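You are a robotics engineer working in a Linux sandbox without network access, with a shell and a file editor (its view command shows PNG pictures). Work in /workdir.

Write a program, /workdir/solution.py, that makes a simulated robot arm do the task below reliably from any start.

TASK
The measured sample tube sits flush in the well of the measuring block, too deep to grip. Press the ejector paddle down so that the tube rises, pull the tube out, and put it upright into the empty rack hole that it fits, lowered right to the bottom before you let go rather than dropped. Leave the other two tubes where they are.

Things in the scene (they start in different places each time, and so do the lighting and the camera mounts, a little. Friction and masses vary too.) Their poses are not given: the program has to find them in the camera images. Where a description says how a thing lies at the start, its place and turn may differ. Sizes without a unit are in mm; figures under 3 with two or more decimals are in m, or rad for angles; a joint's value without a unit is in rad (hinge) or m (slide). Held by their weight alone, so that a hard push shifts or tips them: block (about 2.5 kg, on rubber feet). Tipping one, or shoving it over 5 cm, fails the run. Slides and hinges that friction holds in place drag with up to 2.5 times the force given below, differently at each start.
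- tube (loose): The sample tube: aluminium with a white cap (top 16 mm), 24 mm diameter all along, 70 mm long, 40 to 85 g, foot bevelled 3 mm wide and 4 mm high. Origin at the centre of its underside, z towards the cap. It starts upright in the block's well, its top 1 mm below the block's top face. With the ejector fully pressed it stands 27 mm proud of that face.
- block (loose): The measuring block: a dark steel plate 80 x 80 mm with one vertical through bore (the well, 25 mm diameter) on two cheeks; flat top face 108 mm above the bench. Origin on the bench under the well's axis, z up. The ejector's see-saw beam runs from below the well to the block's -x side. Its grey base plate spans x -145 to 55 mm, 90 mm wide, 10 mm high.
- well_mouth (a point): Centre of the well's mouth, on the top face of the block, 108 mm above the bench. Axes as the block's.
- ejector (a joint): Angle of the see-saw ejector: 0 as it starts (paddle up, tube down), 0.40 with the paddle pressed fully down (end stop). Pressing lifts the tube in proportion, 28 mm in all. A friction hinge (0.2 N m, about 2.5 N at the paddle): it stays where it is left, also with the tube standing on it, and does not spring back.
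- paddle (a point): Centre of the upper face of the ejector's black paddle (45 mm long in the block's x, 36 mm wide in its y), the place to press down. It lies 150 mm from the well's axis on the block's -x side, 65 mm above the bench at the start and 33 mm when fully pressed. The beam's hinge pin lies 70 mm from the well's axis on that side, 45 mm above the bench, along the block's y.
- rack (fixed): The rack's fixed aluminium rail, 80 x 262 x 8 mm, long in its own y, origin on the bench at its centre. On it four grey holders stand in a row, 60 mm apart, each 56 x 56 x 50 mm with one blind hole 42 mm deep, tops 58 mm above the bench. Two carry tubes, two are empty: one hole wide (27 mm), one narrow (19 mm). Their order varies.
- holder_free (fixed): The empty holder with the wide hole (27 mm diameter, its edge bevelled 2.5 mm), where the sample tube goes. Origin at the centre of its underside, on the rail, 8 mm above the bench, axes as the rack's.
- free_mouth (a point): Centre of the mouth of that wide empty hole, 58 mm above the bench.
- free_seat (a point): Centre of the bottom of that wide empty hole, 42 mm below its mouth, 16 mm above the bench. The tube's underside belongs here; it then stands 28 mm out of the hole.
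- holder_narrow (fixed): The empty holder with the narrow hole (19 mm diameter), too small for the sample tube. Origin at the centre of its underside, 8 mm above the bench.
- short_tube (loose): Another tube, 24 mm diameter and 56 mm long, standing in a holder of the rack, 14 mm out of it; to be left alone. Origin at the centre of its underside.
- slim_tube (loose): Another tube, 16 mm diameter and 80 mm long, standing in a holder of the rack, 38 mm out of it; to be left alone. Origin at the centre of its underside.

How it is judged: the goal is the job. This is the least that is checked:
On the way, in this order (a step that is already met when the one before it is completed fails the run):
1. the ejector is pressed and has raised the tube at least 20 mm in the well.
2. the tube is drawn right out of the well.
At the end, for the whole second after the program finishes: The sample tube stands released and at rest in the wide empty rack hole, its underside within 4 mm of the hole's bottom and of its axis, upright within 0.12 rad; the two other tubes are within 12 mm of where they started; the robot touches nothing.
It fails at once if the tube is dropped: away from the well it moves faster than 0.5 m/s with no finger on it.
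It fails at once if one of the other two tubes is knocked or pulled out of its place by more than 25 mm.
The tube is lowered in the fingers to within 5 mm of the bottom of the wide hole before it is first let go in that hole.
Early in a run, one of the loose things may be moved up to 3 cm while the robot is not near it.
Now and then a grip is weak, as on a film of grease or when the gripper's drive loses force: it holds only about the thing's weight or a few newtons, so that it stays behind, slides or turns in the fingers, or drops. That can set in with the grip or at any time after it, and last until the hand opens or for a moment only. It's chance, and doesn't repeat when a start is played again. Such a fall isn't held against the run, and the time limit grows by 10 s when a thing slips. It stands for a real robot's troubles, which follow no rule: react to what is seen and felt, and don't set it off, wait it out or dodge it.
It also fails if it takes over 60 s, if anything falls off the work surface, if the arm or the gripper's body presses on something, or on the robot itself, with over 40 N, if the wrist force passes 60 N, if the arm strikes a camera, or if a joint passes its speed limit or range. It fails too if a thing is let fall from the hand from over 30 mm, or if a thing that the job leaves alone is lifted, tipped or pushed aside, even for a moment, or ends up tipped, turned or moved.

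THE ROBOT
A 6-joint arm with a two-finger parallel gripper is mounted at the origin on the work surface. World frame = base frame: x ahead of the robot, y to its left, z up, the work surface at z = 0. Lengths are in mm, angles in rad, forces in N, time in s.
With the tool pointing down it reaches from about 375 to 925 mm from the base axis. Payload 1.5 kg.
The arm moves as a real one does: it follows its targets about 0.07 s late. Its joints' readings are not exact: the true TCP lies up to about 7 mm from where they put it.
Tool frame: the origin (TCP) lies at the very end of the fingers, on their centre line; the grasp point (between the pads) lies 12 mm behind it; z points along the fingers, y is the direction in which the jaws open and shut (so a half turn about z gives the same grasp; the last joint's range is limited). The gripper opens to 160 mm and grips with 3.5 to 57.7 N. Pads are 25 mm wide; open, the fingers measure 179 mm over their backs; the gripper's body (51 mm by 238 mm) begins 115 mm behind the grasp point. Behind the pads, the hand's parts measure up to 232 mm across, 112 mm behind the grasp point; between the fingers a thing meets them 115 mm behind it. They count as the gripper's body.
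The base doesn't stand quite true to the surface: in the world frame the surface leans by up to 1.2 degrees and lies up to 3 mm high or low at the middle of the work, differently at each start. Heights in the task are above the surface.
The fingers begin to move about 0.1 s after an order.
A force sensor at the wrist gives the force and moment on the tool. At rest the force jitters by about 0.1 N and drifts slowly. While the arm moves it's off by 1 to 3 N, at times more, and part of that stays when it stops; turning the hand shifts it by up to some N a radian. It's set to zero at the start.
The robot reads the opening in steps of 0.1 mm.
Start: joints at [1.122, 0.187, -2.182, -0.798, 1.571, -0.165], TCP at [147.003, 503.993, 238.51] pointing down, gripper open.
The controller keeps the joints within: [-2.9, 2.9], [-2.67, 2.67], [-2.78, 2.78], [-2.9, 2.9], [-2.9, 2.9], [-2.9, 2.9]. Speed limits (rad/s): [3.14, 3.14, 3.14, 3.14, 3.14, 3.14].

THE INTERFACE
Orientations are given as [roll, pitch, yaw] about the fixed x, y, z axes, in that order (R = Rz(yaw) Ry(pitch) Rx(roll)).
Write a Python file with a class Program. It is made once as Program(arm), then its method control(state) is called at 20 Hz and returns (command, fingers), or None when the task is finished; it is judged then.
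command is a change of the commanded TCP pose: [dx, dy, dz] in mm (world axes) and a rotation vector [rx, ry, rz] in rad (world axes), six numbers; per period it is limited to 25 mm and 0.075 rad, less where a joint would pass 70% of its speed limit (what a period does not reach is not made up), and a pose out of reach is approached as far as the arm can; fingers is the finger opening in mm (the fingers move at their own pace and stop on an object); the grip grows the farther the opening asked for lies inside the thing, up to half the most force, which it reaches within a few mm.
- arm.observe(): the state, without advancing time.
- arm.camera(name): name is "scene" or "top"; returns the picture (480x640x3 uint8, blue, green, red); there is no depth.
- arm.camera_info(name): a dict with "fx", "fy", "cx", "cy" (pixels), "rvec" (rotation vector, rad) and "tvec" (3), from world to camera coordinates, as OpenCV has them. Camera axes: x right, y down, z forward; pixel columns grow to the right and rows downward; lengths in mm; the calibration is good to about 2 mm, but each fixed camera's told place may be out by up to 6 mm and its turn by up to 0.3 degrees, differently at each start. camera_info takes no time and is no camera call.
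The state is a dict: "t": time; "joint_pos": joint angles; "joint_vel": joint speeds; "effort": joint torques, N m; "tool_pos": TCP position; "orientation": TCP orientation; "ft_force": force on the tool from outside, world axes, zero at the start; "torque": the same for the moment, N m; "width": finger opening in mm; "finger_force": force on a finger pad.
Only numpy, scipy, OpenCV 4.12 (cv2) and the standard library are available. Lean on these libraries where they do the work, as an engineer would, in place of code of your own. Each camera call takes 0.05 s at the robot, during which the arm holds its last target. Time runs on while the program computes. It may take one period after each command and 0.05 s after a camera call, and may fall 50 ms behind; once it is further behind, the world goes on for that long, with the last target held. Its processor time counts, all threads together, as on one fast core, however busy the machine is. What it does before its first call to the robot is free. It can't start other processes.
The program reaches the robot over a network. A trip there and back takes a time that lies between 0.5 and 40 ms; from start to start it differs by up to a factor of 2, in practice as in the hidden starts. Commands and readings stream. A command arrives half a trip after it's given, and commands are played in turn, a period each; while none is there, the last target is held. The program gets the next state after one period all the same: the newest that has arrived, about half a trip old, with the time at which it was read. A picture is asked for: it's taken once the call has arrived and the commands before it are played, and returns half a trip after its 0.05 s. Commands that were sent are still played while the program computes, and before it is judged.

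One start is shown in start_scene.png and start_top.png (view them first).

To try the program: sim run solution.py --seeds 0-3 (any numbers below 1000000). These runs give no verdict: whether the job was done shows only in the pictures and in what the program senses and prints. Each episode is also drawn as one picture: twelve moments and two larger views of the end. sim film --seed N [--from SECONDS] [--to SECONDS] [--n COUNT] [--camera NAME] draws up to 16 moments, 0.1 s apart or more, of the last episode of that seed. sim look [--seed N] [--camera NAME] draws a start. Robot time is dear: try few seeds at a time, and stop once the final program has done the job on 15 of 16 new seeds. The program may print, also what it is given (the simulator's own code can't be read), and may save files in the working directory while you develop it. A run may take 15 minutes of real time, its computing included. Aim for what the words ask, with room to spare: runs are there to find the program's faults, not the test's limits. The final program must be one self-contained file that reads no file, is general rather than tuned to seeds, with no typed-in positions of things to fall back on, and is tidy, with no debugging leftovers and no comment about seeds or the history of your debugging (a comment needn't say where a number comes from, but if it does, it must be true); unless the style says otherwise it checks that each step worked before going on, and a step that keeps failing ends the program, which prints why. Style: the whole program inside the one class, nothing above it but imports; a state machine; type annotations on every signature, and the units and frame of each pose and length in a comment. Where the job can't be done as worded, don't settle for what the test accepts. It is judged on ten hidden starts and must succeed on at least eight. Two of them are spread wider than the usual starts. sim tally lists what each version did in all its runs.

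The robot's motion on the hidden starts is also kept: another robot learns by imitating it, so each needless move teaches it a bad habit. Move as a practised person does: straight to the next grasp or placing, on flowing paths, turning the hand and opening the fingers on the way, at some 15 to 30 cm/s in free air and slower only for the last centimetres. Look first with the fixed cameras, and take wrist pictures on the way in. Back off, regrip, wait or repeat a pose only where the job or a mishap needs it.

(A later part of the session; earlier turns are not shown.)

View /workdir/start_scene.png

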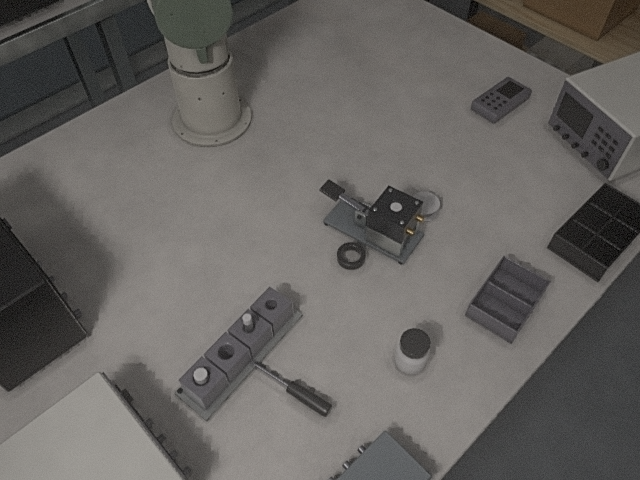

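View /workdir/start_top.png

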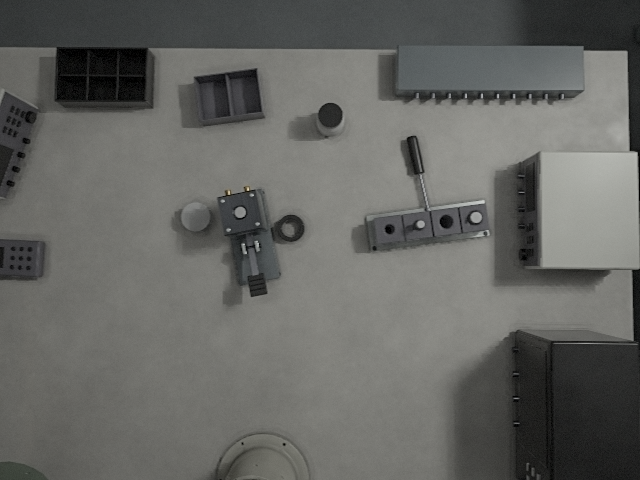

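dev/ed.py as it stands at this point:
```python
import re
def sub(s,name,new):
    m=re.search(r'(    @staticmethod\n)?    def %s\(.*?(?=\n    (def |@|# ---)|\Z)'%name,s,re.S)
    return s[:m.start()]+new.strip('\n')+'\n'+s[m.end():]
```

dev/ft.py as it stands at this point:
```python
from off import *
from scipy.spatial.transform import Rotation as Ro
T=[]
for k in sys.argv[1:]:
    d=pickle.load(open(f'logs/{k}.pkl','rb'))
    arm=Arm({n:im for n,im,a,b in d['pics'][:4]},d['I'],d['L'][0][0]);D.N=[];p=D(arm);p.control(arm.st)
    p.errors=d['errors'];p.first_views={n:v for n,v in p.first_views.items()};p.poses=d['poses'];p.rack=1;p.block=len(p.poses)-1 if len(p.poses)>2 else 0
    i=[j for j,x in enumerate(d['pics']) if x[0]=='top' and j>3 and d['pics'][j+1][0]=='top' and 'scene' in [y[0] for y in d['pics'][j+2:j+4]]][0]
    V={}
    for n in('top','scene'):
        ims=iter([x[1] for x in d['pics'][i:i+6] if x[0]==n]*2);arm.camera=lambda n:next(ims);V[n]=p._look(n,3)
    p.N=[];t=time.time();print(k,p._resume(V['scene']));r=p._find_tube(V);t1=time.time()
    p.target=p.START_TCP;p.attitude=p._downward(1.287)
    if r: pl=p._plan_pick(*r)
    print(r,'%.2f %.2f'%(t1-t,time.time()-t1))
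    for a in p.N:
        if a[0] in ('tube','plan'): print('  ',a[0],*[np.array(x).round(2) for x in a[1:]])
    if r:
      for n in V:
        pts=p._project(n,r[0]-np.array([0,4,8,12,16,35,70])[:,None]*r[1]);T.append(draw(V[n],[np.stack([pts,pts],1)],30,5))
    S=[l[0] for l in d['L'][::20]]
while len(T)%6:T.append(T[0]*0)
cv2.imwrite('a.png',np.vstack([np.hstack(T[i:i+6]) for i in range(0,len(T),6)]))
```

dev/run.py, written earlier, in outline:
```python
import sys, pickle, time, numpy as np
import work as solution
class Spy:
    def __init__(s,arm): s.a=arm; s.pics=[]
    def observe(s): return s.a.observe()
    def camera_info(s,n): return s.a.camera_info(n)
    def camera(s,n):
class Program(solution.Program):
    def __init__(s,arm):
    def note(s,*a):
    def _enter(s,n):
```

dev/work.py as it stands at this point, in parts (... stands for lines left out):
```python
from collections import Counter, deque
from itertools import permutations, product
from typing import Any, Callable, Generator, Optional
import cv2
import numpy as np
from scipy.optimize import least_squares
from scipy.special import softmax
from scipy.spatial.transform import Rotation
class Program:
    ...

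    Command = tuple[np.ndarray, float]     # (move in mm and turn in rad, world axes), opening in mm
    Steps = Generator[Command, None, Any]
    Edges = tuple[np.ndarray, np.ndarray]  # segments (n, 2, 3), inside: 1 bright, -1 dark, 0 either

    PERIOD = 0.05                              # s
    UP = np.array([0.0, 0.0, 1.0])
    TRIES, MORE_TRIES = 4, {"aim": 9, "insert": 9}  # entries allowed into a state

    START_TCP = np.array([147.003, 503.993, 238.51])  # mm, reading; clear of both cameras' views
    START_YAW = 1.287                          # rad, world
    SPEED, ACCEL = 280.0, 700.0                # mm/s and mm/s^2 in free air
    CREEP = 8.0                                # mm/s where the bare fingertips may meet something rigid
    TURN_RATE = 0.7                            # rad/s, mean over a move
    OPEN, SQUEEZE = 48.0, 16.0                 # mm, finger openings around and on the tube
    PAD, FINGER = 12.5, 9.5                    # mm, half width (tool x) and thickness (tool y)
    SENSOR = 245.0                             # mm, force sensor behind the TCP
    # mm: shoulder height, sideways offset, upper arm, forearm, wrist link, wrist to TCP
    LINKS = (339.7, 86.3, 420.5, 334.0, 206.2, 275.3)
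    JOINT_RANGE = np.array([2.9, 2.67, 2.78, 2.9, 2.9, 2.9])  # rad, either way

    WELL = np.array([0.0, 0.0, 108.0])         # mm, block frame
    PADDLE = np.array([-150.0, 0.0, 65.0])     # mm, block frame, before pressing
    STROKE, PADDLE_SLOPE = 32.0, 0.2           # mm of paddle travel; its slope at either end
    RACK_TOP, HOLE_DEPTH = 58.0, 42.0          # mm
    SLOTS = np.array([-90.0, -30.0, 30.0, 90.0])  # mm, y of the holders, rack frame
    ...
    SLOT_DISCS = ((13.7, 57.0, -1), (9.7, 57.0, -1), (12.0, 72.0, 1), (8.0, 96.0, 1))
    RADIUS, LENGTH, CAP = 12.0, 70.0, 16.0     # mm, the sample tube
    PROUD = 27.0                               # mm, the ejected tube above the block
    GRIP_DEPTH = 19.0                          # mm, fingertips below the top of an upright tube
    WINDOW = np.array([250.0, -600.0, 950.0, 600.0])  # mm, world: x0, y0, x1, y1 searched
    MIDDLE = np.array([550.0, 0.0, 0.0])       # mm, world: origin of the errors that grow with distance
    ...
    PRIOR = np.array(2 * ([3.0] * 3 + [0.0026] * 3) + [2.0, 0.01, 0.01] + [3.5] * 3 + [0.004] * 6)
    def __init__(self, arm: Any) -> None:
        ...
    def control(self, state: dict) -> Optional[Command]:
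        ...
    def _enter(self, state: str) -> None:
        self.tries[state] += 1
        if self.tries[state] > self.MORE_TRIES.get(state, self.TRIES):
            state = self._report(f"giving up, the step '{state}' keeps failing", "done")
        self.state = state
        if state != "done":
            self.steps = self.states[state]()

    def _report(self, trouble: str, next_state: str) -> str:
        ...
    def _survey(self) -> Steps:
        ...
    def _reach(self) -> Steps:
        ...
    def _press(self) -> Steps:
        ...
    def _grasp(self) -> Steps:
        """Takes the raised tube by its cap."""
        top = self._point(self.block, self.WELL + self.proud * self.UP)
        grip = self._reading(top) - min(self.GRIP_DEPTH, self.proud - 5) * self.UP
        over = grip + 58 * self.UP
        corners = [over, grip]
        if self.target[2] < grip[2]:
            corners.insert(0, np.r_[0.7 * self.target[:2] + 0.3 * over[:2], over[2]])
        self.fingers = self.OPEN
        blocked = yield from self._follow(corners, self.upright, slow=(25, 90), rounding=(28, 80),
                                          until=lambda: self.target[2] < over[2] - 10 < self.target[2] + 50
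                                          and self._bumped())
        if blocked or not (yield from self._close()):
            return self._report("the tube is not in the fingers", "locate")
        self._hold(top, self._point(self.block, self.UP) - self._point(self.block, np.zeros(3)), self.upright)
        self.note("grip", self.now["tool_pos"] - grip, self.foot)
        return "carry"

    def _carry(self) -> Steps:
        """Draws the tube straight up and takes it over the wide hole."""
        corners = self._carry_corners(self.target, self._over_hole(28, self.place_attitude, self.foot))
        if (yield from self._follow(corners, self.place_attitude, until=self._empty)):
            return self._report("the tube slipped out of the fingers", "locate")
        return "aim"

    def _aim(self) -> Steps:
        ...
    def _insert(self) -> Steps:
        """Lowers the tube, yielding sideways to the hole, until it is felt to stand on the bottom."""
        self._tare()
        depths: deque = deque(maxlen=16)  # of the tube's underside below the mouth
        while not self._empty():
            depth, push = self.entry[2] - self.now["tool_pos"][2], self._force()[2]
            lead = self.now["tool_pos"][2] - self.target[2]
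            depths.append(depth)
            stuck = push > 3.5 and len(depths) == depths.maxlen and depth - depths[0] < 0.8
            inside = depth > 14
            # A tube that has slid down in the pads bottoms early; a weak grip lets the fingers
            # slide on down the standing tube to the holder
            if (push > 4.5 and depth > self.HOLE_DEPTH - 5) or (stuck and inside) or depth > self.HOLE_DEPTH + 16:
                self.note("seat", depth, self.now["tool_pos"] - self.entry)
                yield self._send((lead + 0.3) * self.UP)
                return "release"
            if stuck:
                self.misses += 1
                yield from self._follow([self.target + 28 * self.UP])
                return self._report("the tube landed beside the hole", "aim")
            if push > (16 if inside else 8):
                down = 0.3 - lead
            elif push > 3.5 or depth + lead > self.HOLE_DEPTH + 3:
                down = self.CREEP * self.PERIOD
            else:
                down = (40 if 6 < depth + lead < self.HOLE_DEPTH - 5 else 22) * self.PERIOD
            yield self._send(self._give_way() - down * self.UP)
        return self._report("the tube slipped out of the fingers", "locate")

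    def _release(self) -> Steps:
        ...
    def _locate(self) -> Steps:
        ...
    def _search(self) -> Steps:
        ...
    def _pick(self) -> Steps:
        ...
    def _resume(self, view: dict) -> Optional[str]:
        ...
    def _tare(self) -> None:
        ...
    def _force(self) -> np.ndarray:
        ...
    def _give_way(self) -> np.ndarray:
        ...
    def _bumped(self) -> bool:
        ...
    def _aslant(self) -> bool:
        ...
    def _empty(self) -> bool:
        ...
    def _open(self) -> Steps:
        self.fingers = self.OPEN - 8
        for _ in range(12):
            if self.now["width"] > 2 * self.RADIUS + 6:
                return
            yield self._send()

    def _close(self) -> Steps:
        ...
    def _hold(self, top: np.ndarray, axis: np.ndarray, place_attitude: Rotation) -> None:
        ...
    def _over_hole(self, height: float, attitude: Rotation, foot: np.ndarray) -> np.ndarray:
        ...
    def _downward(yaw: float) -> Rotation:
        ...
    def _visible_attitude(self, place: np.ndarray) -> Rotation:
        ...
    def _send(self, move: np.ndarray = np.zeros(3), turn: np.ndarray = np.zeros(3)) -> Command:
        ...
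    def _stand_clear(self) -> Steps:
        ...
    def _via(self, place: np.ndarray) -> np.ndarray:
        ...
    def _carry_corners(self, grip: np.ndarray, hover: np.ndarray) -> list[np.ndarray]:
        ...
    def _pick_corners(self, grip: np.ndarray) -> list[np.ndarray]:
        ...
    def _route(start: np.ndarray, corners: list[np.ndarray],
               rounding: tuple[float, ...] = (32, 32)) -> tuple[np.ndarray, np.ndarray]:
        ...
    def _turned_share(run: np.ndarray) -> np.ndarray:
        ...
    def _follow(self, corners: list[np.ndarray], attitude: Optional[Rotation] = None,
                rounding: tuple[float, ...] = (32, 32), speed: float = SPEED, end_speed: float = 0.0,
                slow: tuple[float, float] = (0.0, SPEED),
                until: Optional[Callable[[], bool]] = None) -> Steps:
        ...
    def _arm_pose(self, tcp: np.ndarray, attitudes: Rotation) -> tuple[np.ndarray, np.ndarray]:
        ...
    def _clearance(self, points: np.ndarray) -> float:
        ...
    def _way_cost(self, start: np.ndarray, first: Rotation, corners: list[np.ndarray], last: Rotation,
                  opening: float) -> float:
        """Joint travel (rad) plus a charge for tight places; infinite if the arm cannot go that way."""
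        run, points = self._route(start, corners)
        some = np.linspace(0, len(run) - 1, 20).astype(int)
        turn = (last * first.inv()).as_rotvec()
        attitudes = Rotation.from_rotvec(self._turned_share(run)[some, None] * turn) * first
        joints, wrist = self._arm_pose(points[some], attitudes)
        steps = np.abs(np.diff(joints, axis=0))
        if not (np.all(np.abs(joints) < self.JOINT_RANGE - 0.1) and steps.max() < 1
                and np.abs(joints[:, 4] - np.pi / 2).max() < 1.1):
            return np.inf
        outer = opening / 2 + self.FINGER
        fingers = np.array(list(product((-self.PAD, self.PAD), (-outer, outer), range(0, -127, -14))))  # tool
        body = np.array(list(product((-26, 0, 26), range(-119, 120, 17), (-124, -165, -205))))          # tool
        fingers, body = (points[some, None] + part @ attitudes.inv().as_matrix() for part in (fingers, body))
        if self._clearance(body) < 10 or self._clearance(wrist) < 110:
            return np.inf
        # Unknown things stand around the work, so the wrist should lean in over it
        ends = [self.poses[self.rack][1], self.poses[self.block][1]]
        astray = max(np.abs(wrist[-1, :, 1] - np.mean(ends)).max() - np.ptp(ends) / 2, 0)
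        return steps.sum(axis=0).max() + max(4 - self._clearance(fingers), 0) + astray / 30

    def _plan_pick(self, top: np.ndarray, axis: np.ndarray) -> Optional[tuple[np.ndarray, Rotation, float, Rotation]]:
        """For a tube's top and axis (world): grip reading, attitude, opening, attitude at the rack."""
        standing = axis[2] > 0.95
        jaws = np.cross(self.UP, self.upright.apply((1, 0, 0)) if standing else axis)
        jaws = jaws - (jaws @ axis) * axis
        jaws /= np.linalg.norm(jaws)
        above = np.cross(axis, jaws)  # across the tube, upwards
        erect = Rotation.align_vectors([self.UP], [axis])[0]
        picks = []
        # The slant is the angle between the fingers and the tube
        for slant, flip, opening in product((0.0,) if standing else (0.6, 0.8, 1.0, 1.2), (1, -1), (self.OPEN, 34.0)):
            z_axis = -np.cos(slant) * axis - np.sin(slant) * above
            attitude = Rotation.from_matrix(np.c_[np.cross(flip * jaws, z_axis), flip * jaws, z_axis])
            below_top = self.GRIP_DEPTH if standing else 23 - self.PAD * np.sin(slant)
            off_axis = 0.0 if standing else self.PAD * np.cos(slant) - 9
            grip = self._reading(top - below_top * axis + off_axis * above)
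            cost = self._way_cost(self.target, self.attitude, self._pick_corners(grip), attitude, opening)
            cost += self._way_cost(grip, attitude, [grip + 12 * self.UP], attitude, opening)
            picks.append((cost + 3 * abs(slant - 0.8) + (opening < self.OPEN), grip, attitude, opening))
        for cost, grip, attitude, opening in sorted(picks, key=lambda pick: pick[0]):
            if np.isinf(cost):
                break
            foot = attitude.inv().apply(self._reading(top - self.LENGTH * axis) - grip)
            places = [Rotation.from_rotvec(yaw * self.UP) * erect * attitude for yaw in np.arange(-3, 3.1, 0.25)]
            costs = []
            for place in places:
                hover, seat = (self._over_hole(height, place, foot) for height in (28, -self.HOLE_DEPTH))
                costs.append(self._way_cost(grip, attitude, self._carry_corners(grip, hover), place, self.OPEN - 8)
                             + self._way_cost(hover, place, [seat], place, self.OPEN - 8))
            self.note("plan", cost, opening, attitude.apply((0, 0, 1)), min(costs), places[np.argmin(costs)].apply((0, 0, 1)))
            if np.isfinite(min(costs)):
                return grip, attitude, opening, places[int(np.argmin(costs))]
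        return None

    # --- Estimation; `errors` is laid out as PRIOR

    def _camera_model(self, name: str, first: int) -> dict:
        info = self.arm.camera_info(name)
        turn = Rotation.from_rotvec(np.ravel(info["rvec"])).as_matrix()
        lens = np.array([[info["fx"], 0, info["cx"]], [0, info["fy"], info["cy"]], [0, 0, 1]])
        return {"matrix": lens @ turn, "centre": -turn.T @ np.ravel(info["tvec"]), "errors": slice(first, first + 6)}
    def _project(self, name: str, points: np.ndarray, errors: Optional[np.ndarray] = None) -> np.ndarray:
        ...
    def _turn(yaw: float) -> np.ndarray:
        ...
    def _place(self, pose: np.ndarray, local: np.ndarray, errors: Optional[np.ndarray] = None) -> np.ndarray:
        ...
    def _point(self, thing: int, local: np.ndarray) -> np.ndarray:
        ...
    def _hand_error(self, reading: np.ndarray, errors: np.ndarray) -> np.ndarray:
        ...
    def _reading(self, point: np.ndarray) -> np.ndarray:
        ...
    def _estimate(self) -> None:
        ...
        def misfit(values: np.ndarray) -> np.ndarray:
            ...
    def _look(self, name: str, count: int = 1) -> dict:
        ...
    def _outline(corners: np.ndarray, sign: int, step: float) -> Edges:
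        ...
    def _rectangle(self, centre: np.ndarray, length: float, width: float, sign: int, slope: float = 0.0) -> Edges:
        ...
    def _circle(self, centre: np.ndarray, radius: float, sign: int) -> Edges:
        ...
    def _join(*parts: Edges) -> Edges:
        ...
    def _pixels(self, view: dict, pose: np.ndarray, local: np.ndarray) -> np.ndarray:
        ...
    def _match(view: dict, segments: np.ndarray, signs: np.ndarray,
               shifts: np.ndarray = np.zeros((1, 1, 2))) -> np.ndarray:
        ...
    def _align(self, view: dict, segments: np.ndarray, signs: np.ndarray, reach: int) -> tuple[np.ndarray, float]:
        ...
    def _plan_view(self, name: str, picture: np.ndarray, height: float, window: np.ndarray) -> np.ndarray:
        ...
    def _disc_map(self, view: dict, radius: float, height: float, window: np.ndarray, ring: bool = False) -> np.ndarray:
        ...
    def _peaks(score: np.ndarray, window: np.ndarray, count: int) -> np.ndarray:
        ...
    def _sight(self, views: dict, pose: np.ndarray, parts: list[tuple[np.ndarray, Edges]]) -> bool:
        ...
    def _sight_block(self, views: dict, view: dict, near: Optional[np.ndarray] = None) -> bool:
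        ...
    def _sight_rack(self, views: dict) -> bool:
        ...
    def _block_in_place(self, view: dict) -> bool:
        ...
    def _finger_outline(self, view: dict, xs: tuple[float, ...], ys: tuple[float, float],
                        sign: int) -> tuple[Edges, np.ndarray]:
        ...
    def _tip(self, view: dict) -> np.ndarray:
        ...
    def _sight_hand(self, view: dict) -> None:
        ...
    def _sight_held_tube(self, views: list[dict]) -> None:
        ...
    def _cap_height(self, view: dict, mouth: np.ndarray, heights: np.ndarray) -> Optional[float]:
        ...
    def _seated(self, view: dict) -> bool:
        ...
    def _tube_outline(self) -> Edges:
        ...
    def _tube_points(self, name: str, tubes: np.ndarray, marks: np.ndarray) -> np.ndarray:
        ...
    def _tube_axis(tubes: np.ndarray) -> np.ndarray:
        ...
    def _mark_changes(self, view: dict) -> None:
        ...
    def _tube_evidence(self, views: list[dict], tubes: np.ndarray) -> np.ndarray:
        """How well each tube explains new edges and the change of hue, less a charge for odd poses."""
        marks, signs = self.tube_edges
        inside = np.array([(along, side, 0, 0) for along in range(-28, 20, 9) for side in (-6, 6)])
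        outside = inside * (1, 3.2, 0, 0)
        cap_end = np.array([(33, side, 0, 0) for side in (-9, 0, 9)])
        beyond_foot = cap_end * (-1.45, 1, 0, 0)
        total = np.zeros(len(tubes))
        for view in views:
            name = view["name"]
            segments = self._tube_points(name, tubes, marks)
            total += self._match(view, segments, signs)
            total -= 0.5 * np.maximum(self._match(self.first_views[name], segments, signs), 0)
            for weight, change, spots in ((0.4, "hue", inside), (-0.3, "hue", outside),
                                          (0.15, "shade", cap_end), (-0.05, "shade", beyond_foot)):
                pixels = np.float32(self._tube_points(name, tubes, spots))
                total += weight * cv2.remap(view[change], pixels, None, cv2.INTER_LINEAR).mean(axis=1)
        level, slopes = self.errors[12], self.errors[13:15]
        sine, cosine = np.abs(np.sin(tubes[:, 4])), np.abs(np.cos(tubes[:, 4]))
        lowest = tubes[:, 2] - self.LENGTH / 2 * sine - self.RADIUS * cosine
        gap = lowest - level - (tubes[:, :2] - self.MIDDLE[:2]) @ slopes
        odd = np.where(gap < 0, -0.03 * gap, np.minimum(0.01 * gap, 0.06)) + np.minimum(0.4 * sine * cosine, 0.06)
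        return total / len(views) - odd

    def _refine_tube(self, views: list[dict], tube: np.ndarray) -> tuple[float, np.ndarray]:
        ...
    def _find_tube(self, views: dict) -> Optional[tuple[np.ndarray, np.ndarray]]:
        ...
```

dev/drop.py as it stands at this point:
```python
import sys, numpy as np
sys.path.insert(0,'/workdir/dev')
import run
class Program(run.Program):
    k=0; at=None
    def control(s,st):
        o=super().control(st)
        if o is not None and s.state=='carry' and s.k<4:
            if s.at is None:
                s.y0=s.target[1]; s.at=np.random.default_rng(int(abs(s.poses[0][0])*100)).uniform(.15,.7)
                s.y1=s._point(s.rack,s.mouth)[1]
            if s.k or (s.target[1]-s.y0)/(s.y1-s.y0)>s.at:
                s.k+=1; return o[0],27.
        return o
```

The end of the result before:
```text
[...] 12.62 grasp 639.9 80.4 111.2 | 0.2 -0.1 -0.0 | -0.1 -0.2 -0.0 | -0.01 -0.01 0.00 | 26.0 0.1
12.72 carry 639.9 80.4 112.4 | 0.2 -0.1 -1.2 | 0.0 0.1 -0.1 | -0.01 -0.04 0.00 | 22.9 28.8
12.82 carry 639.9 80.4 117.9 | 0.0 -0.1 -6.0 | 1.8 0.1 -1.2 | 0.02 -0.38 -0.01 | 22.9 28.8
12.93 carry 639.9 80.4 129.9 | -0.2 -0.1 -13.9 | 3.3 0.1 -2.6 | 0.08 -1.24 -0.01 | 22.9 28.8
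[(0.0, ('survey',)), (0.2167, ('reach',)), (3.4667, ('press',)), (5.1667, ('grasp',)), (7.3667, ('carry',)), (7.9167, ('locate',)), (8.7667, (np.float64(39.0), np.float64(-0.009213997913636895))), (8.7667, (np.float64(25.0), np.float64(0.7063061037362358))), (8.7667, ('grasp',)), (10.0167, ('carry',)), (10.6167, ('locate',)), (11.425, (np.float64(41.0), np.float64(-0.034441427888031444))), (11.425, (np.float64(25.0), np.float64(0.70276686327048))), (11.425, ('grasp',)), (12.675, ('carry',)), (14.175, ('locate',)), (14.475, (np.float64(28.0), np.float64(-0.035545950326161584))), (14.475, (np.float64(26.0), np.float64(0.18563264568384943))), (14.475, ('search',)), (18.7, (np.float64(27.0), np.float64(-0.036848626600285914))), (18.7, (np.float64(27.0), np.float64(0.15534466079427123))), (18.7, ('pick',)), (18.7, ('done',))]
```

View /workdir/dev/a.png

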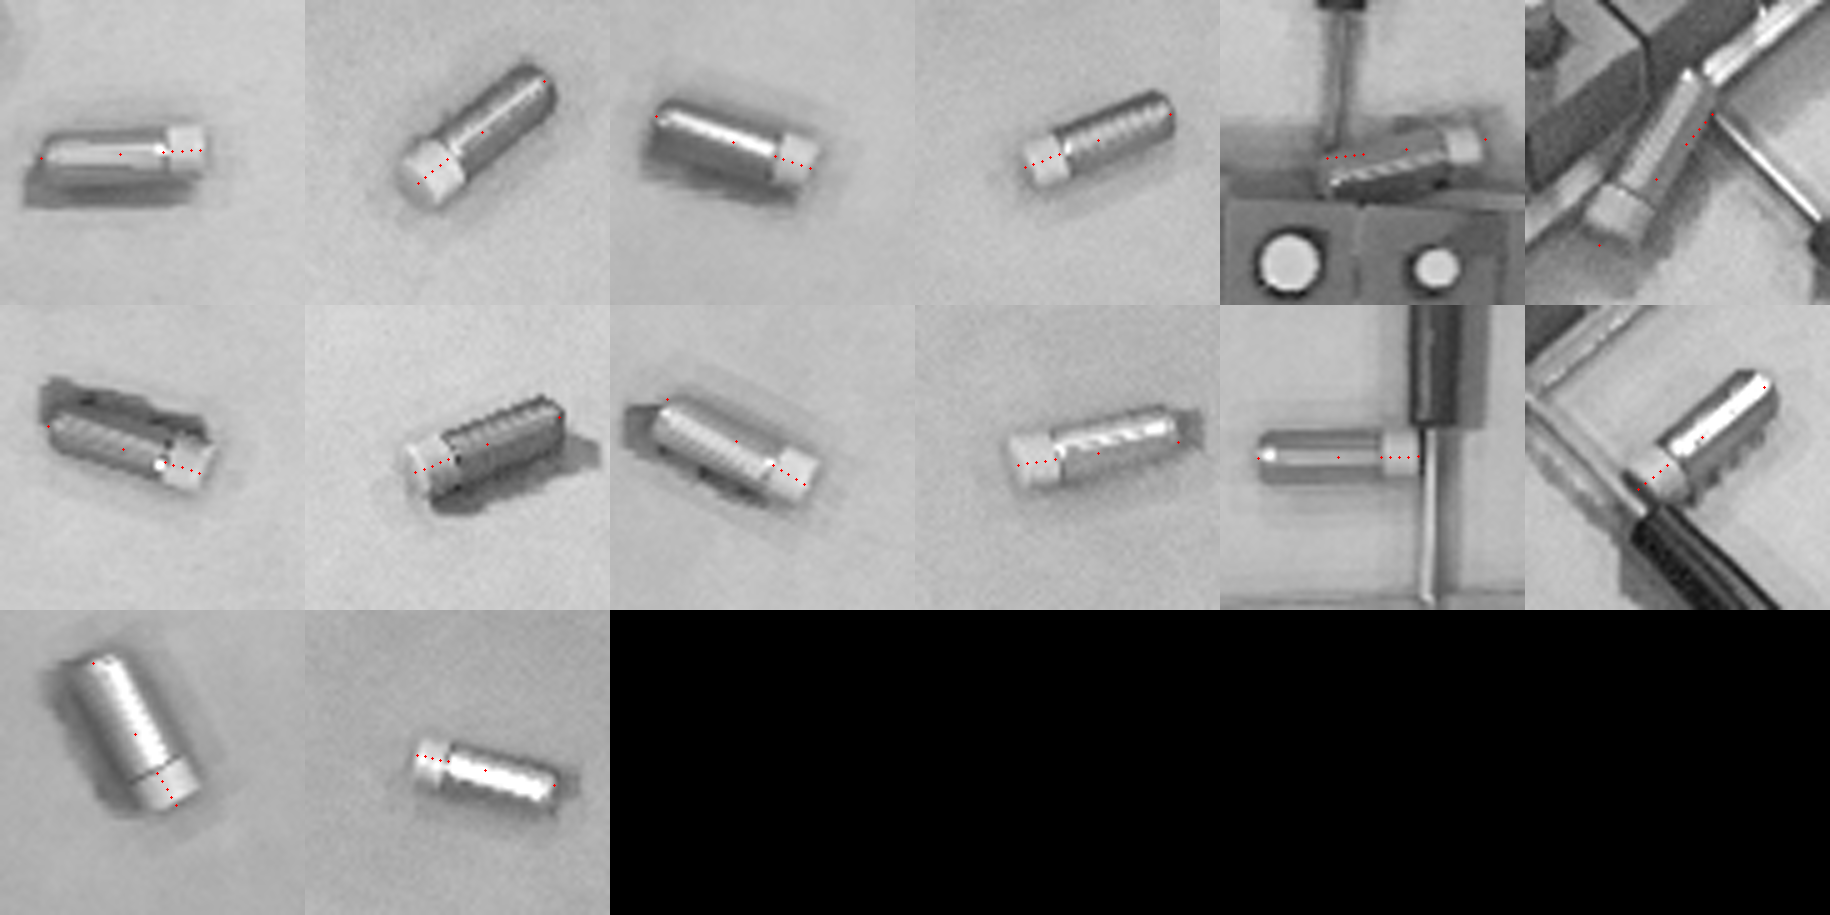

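```bash
cd /workdir/dev; python3 - <<'E'
from ed import sub
s=open('work.py').read()
s=s.replace('''    TRIES, MORE_TRIES = 4, {"aim": 9, "insert": 9}  # entries allowed into a state
''','''    TRIES = 8                                  # entries allowed into a state
    FEWER_TRIES = {"survey": 3, "press": 4, "search": 3}
''').replace("self.MORE_TRIES","self.FEWER_TRIES")
i=s.index("        # Unknown things stand");j=s.index("    def _plan_pick")
s=s[:i]+'''        room = self._clearance(fingers)
        astray = max(np.abs(wrist[-1, :, 1]).max() - self.WRIST_SIDE, 0)
        return steps.sum(axis=0).max() + max(4 - room, 0) + astray / 20 if room > -4 else np.inf

'''+s[j:]
s=s.replace("    JOINT_RANGE =","    WRIST_SIDE = 350.0                         # mm, world |y| within which a slanted wrist had best stay\n    JOINT_RANGE =")
i=s.index("        for cost, grip, attitude, opening in sorted");j=s.index("    # --- Estimation")
s=s[:i]+'''        least, plan = np.inf, None
        for cost, grip, attitude, opening in sorted(picks, key=lambda pick: pick[0])[:6]:
            foot = attitude.inv().apply(self._reading(top - self.LENGTH * axis) - grip)
            for yaw in np.arange(-3, 3.1, 0.3) if cost < least else ():
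                place = Rotation.from_rotvec(yaw * self.UP) * erect * attitude
                hover, seat = (self._over_hole(height, place, foot) for height in (self.HOVER, -self.HOLE_DEPTH))
                total = (cost + self._way_cost(grip, attitude, self._carry_corners(grip, hover), place, opening)
                         + self._way_cost(hover, place, [seat], place, self.LET_GO))
                if total < least:
                    least, plan = total, (grip, attitude, opening, place)
        if plan: self.note("plan", least, plan[2], plan[1].apply((0, 0, 1)), plan[3].apply((0, 0, 1)))
        return plan

'''+s[j:]
s=s.replace("    OPEN, SQUEEZE = 48.0, 16.0                 # mm, finger openings around and on the tube","    OPEN, SQUEEZE, LET_GO = 48.0, 16.0, 40.0   # mm, finger openings to reach for, hold and free the tube")
s=s.replace("self.fingers = self.OPEN - 8","self.fingers = self.LET_GO").replace("self._over_hole(28, self.place","self._over_hole(self.HOVER, self.place").replace("self.target + 28 * self.UP","self.target + self.HOVER * self.UP")
s=s.replace("\n    WINDOW =","    HOVER = 28.0                               # mm, the tube's underside above the hole while aiming\n\n    WINDOW =")
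s=s.replace('''(0.15, "shade", cap_end), (-0.05, "shade", beyond_foot)):''','''(0.15, "shade", cap_end), (-0.05, "shade", beyond_foot),
                                          (0.0015, "grey", cap), (-0.0015, "grey", cap * (-0.8, 1, 1, 0))):''').replace("        cap_end = np","        cap = np.array([(27, side, 9, 0) for side in (-7, 7)])\n        cap_end = np")
s=s.replace('''        corners = [over, grip]
        if self.target[2] < grip[2]:
''','''        corners = [over, grip]
        if np.linalg.norm((grip - self.target)[:2]) < 15:
            corners = [np.r_[grip[:2], min(over[2], self.target[2] - 10)], grip]
        elif self.target[2] < grip[2]:
''').replace('''                                          until=lambda: self.target[2] < over[2] - 10 < self.target[2] + 50
                                          and self._bumped())''','''                                          until=lambda: self.target[2] > grip[2] - 1 and self._bumped())''')
open('work.py','w').write(s)
E
python3 ft.py 85747 71110 43852 26928 18969 7406 59257| cut -c1-90 | grep -v '^   tube 0.[0-3]'
cat > miss.py <<'E'
import sys, numpy as np
sys.path.insert(0,'/workdir/dev')
import run
class Program(run.Program):
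    # aims 10 mm wrong at the rack, and believes at first that the block is 25 mm from where it is
    def _over_hole(s,*a):
        ang=s.poses[1][0]
        return super()._over_hole(*a)+10*np.array([np.cos(ang),np.sin(ang),0])
    def _survey(s):
        r=yield from super()._survey()
        d=np.array([-15,20,.1]);old=s.poses[0].copy()
        s.sightings=[(n,t,p,px+(s._project(n,s._place(old+d,p))-s._project(n,s._place(old,p)))*(t==0)) for n,t,p,px in s.sightings]
        s._estimate()
        return r
E
cd ..; F(){ grep -v -e drawn -e printed -e 'align reach' -e ' cap ' -e '  tube' | sed 's/(forces.*limit)//'; }; sim run dev/miss.py --seeds 26,27 | F; sim run dev/drop.py --seeds 23,25,28 | F
```

```text
85747 None
(array([ 595.52, -130.37,   12.67]), array([ 0.03, -1.  ,  0.  ])) 2.09 0.49
   tube 0.69 [594.56 -95.38  12.67   4.74   0.  ]
   tube 0.48 [593.56 -98.38  12.17   8.12   0.  ]
   tube 0.49 [593.66 -84.44  12.67   7.86  -0.02]
   plan 3.34 48.0 [-0.02  0.7  -0.72] [-0.19 -0.69 -0.7 ]
71110 None
(array([344.01, -79.85,  11.08]), array([-0.3 , -0.95,  0.  ])) 2.04 0.04
   tube 0.7 [354.43 -46.44  11.08   4.41   0.  ]
   tube 0.4 [354.43 -51.44  11.08   7.29   0.  ]
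   tube 0.57 [358.1  -32.97  11.08   7.61   0.  ]
43852 None
(array([ 577.29, -254.43,   12.25]), array([ 0.38, -0.93,  0.  ])) 2.11 0.36
   tube 0.51 [ 564.06 -222.02   12.25    5.1     0.  ]
   tube 0.41 [ 575.06 -244.02   35.25    0.06    1.58]
   tube 0.41 [ 575.06 -244.02   35.25    3.18    1.56]
   plan 17.8 34.0 [-0.14  0.34 -0.93] [-0.84 -0.41 -0.36]
26928 None
(array([483.16,  36.03,  10.34]), array([-0.32, -0.95, -0.06])) 2.10 0.29
   tube 0.6 [494.23  69.17  12.43   4.39  -0.06]
   tube 0.51 [497.9   81.63  11.93   7.57  -0.06]
   plan 4.33 48.0 [ 0.19  0.56 -0.81] [-0.27 -0.8  -0.54]
18969 None
(array([502.75, -16.41,  11.02]), array([-0.49, -0.87,  0.  ])) 2.14 0.36
   tube 0.55 [519.91  14.09  11.02   4.2    0.  ]
   tube 0.43 [680.12 238.53  83.41   4.61   0.  ]
   tube 0.46 [521.91  10.09  11.52   7.36   0.  ]
   tube 0.41 [679.62 246.53  82.91   7.85   0.  ]
   tube 0.41 [679.61 246.49  82.91   7.85   0.  ]
   plan 4.23 48.0 [ 0.26  0.47 -0.84] [-0.18 -0.82 -0.54]
7406 None
(array([ 606.27, -151.53,   12.12]), array([ 0.01, -1.  ,  0.  ])) 2.09 0.42
   tube 0.63 [ 606.   -116.53   12.12    4.72    0.  ]
   tube 0.45 [ 607.5  -118.53   12.12    8.18    0.  ]
   tube 0.48 [605.6  -99.1   12.12   7.9    0.  ]
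   plan 3.91 48.0 [-0.    0.54 -0.84] [-0.24 -0.81 -0.54]
59257 None
(array([231.18, 205.36,   7.36]), array([-0.88, -0.48,  0.  ])) 2.04 0.01
   tube 0.61 [261.92 222.09   7.36   3.64   0.  ]
   tube 0.54 [263.42 215.59   7.36   6.7    0.  ]
seed 26: stopped at 19.62 s: the program stopped with an error, or used up its computing time (19.62 s, 0.55 s of it while the program computed)
  peaks : {'wrist_N': 16.63, 'joint_speed': 0.43}
    Traceback (most recent call last):
      File "/workdir/dev/run.py", line 35, in control
        pickle.dump(dict(N=s.N,L=s.L,pics=s.spy.pics,I={n:s.spy.camera_info(n) for n in('top','scene')},errors=s.errors,poses=s.poses,order=s.order),open('/workdir/dev/logs/%s.pkl'%key,'wb'))
        ~~~~~~~~~~~^^^^^^^^^^^^^^^^^^^^^^^^^^^^^^^^^^^^^^^^^^^^^^^^^^^^^^^^^^^^^^^^^^^^^^^^^^^^^^^^^^^^^^^^^^^^^^^^^^^^^^^^^^^^^^^^^^^^^^^^^^^^^^^^^^^^^^^^^^^^^^^^^^^^^^^^^^^^^^^^^^^^^^^^^^^^
    OSError: [Errno 27] File too large
    11.7 s: the tube landed beside the hole
    13.9 s: the tube landed beside the hole
    16.2 s: the tube landed beside the hole
    hold [28.8  22.74] [28.86 23.  ]
    LOG 76902
    survey@0.0 reach@0.2 press@3.2 grasp@4.7 carry@6.9 aim@9.6 insert@10.3 aim@11.7 insert@12.3 aim@13.9 insert@14.5 aim@16.2 insert@16.8 release@18.5 done@19.6
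      moved [ 16.  -20.   -0.1] 0.61
      press 63.58 63.04 30.63 13.57
      grip [-0.    0.11  0.02] [-0.48  0.   51.02]
      align aim [-2.6 -1.2] 0.60
      held [-1.13  1.06  0.01] 0.29 0.22
      aim [ -9.51  -7.44 -28.2 ]
      align aim [-0.2  0.4] 0.62
      held [-1.33  1.55  0.02] 0.31 0.24
      aim [  6.21 -11.49 -25.32]
      align aim [-0.2 -0.2] 0.65
      held [-0.62  1.65  0.01] 0.33 0.27
      aim [ -7.08  12.97 -26.52]
      align aim [ 0.  -0.2] 0.60
      held [0.2  1.1  0.01] 0.29 0.25
      aim [ 14.66  -8.65 -25.43]
      seat 44.29 [  0.17   0.76 -44.29]
seed 27: stopped at 24.71 s: the program stopped with an error, or used up its computing time (24.71 s, 0.62 s of it while the program computed)
  peaks : {'wrist_N': 14.0, 'joint_speed': 0.38}
    Traceback (most recent call last):
      File "/workdir/dev/run.py", line 35, in control
        pickle.dump(dict(N=s.N,L=s.L,pics=s.spy.pics,I={n:s.spy.camera_info(n) for n in('top','scene')},errors=s.errors,poses=s.poses,order=s.order),open('/workdir/dev/logs/%s.pkl'%key,'wb'))
        ~~~~~~~~~~~^^^^^^^^^^^^^^^^^^^^^^^^^^^^^^^^^^^^^^^^^^^^^^^^^^^^^^^^^^^^^^^^^^^^^^^^^^^^^^^^^^^^^^^^^^^^^^^^^^^^^^^^^^^^^^^^^^^^^^^^^^^^^^^^^^^^^^^^^^^^^^^^^^^^^^^^^^^^^^^^^^^^^^^^^^^^
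    OSError: [Errno 27] File too large
    11.7 s: the tube landed beside the hole
    13.9 s: the tube landed beside the hole
    16.3 s: the tube landed beside the hole
    18.6 s: the tube landed beside the hole
    21.0 s: the tube landed beside the hole
    hold [28.8  22.88] [28.89 23.  ]
    LOG 94351
    survey@0.0 reach@0.2 press@2.9 grasp@4.5 carry@6.7 aim@9.3 insert@10.0 aim@11.7 insert@12.2 aim@13.9 insert@14.5 aim@16.3 insert@16.9 aim@18.6 insert@19.3 aim@21.0 insert@21.6 release@23.6 done@24.7
      moved [ 16.  -20.   -0.1] 0.61
      press 72.81 74.66 40.62 9.16
      grip [-0.17 -0.22 -0.26] [ 0.24  0.   50.74]
      align aim [-1.2 -0.4] 0.50
      held [-1.36 -0.04  0.02] 0.27 0.23
      aim [  2.87 -10.98 -28.38]
      align aim [ 0.2 -0.2] 0.48
      held [-0.82  0.54 -0.  ] 0.24 0.2
      aim [  4.26  -8.32 -24.57]
      align aim [0.2 0.4] 0.45
      held [ 0.21  0.2  -0.  ] 0.24 0.17
      aim [ -6.62  17.17 -23.09]
      align aim [0.  0.2] 0.49
      held [-0.68  0.33  0.01] 0.28 0.25
      aim [ 13.79 -10.74 -24.17]
      align aim [ 0.2 -0.6] 0.49
      held [-1.17  0.81 -0.  ] 0.3 0.25
      aim [-16.42   1.38 -23.54]
      align aim [0. 0.] 0.50
      held [-0.35  0.7   0.  ] 0.24 0.2
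      aim [ 15.66   5.13 -22.83]
      seat 46.44 [  0.8   -0.32 -46.44]
2 run
seed 23: ran (32.25 s, 2.13 s of it while the program computed)
  peaks : {'wrist_N': 14.93, 'joint_speed': 0.63}
    9.1 s: the tube slipped out of the fingers
    30.9 s: the tube is not seen in the hole
    hold [ 0.  16.3] [28.85 26.99]
    LOG 15949
    survey@0.0 reach@0.2 press@2.9 grasp@4.6 carry@6.8 locate@9.1 search@9.7 pick@16.1 carry@24.0 aim@27.4 insert@28.1 release@29.8 search@30.9
      press 67.56 67.32 33.86 10.5
      grip [0.07 0.16 0.03] [-0.8  -0.   51.03]
      plan 4.94 48.0 [ 0.41 -0.35 -0.84] [-0.74 -0.4  -0.54]
      pick [ 0.   0.  -0.4] 0.0
      align aim [-0.8 -1.4] 0.48
      held [4.84 1.09 0.02] 0.22 0.09
      aim [  5.56   1.27 -28.19]
      seat 44.17 [  0.67  -0.26 -44.17]
seed 25: ran (29.24 s, 2.18 s of it while the program computed)
  peaks : {'wrist_N': 17.15, 'joint_speed': 0.39}
    8.9 s: the tube slipped out of the fingers
    hold [ 0.  16.3] [28.85 26.99]
    LOG 85747
    survey@0.0 reach@0.2 press@3.5 grasp@5.2 carry@7.4 locate@8.9 search@9.2 pick@13.4 carry@21.6 aim@24.5 insert@25.2 release@26.8 done@27.9
      press 67.4 66.91 33.51 11.02
      grip [0.06 0.27 0.03] [-0.65 -0.   51.03]
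      plan 4.44 48.0 [ 0.37  0.44 -0.82] [-0.09 -0.84 -0.54]
      pick [ 0.   0.  -0.4] 0.0
      align aim [ 4.2 -4.4] 0.50
      held [ 8.54 -0.95 -0.02] 0.37 0.23
      aim [  2.3   -0.16 -30.32]
      seat 39.82 [ -0.08   1.59 -39.82]
seed 28: ran (28.32 s, 2.2 s of it while the program computed)
  peaks : {'wrist_N': 21.14, 'joint_speed': 0.39}
    8.4 s: the tube slipped out of the fingers
    hold [ 0.  16.3] [28.83 26.99]
    LOG 74213
    survey@0.0 reach@0.2 press@3.0 grasp@4.7 carry@6.9 locate@8.4 search@9.0 pick@12.8 carry@20.6 aim@23.5 insert@24.1 release@25.9 done@27.0
      press 67.48 70.98 37.24 16.03
      grip [-0.32  0.07 -0.25] [-0.44  0.   50.75]
      plan 4.2 48.0 [ 0.37  0.39 -0.84] [ 0.12 -0.83 -0.54]
      pick [ 0.   0.  -0.4] 0.0
      align aim [-1.  -0.6] 0.41
      held [ 0.17 -1.68 -0.  ] 0.42 0.41
      aim [  1.58   1.   -30.19]
      seat 41.97 [  1.91  -0.32 -41.97]
3 run
```

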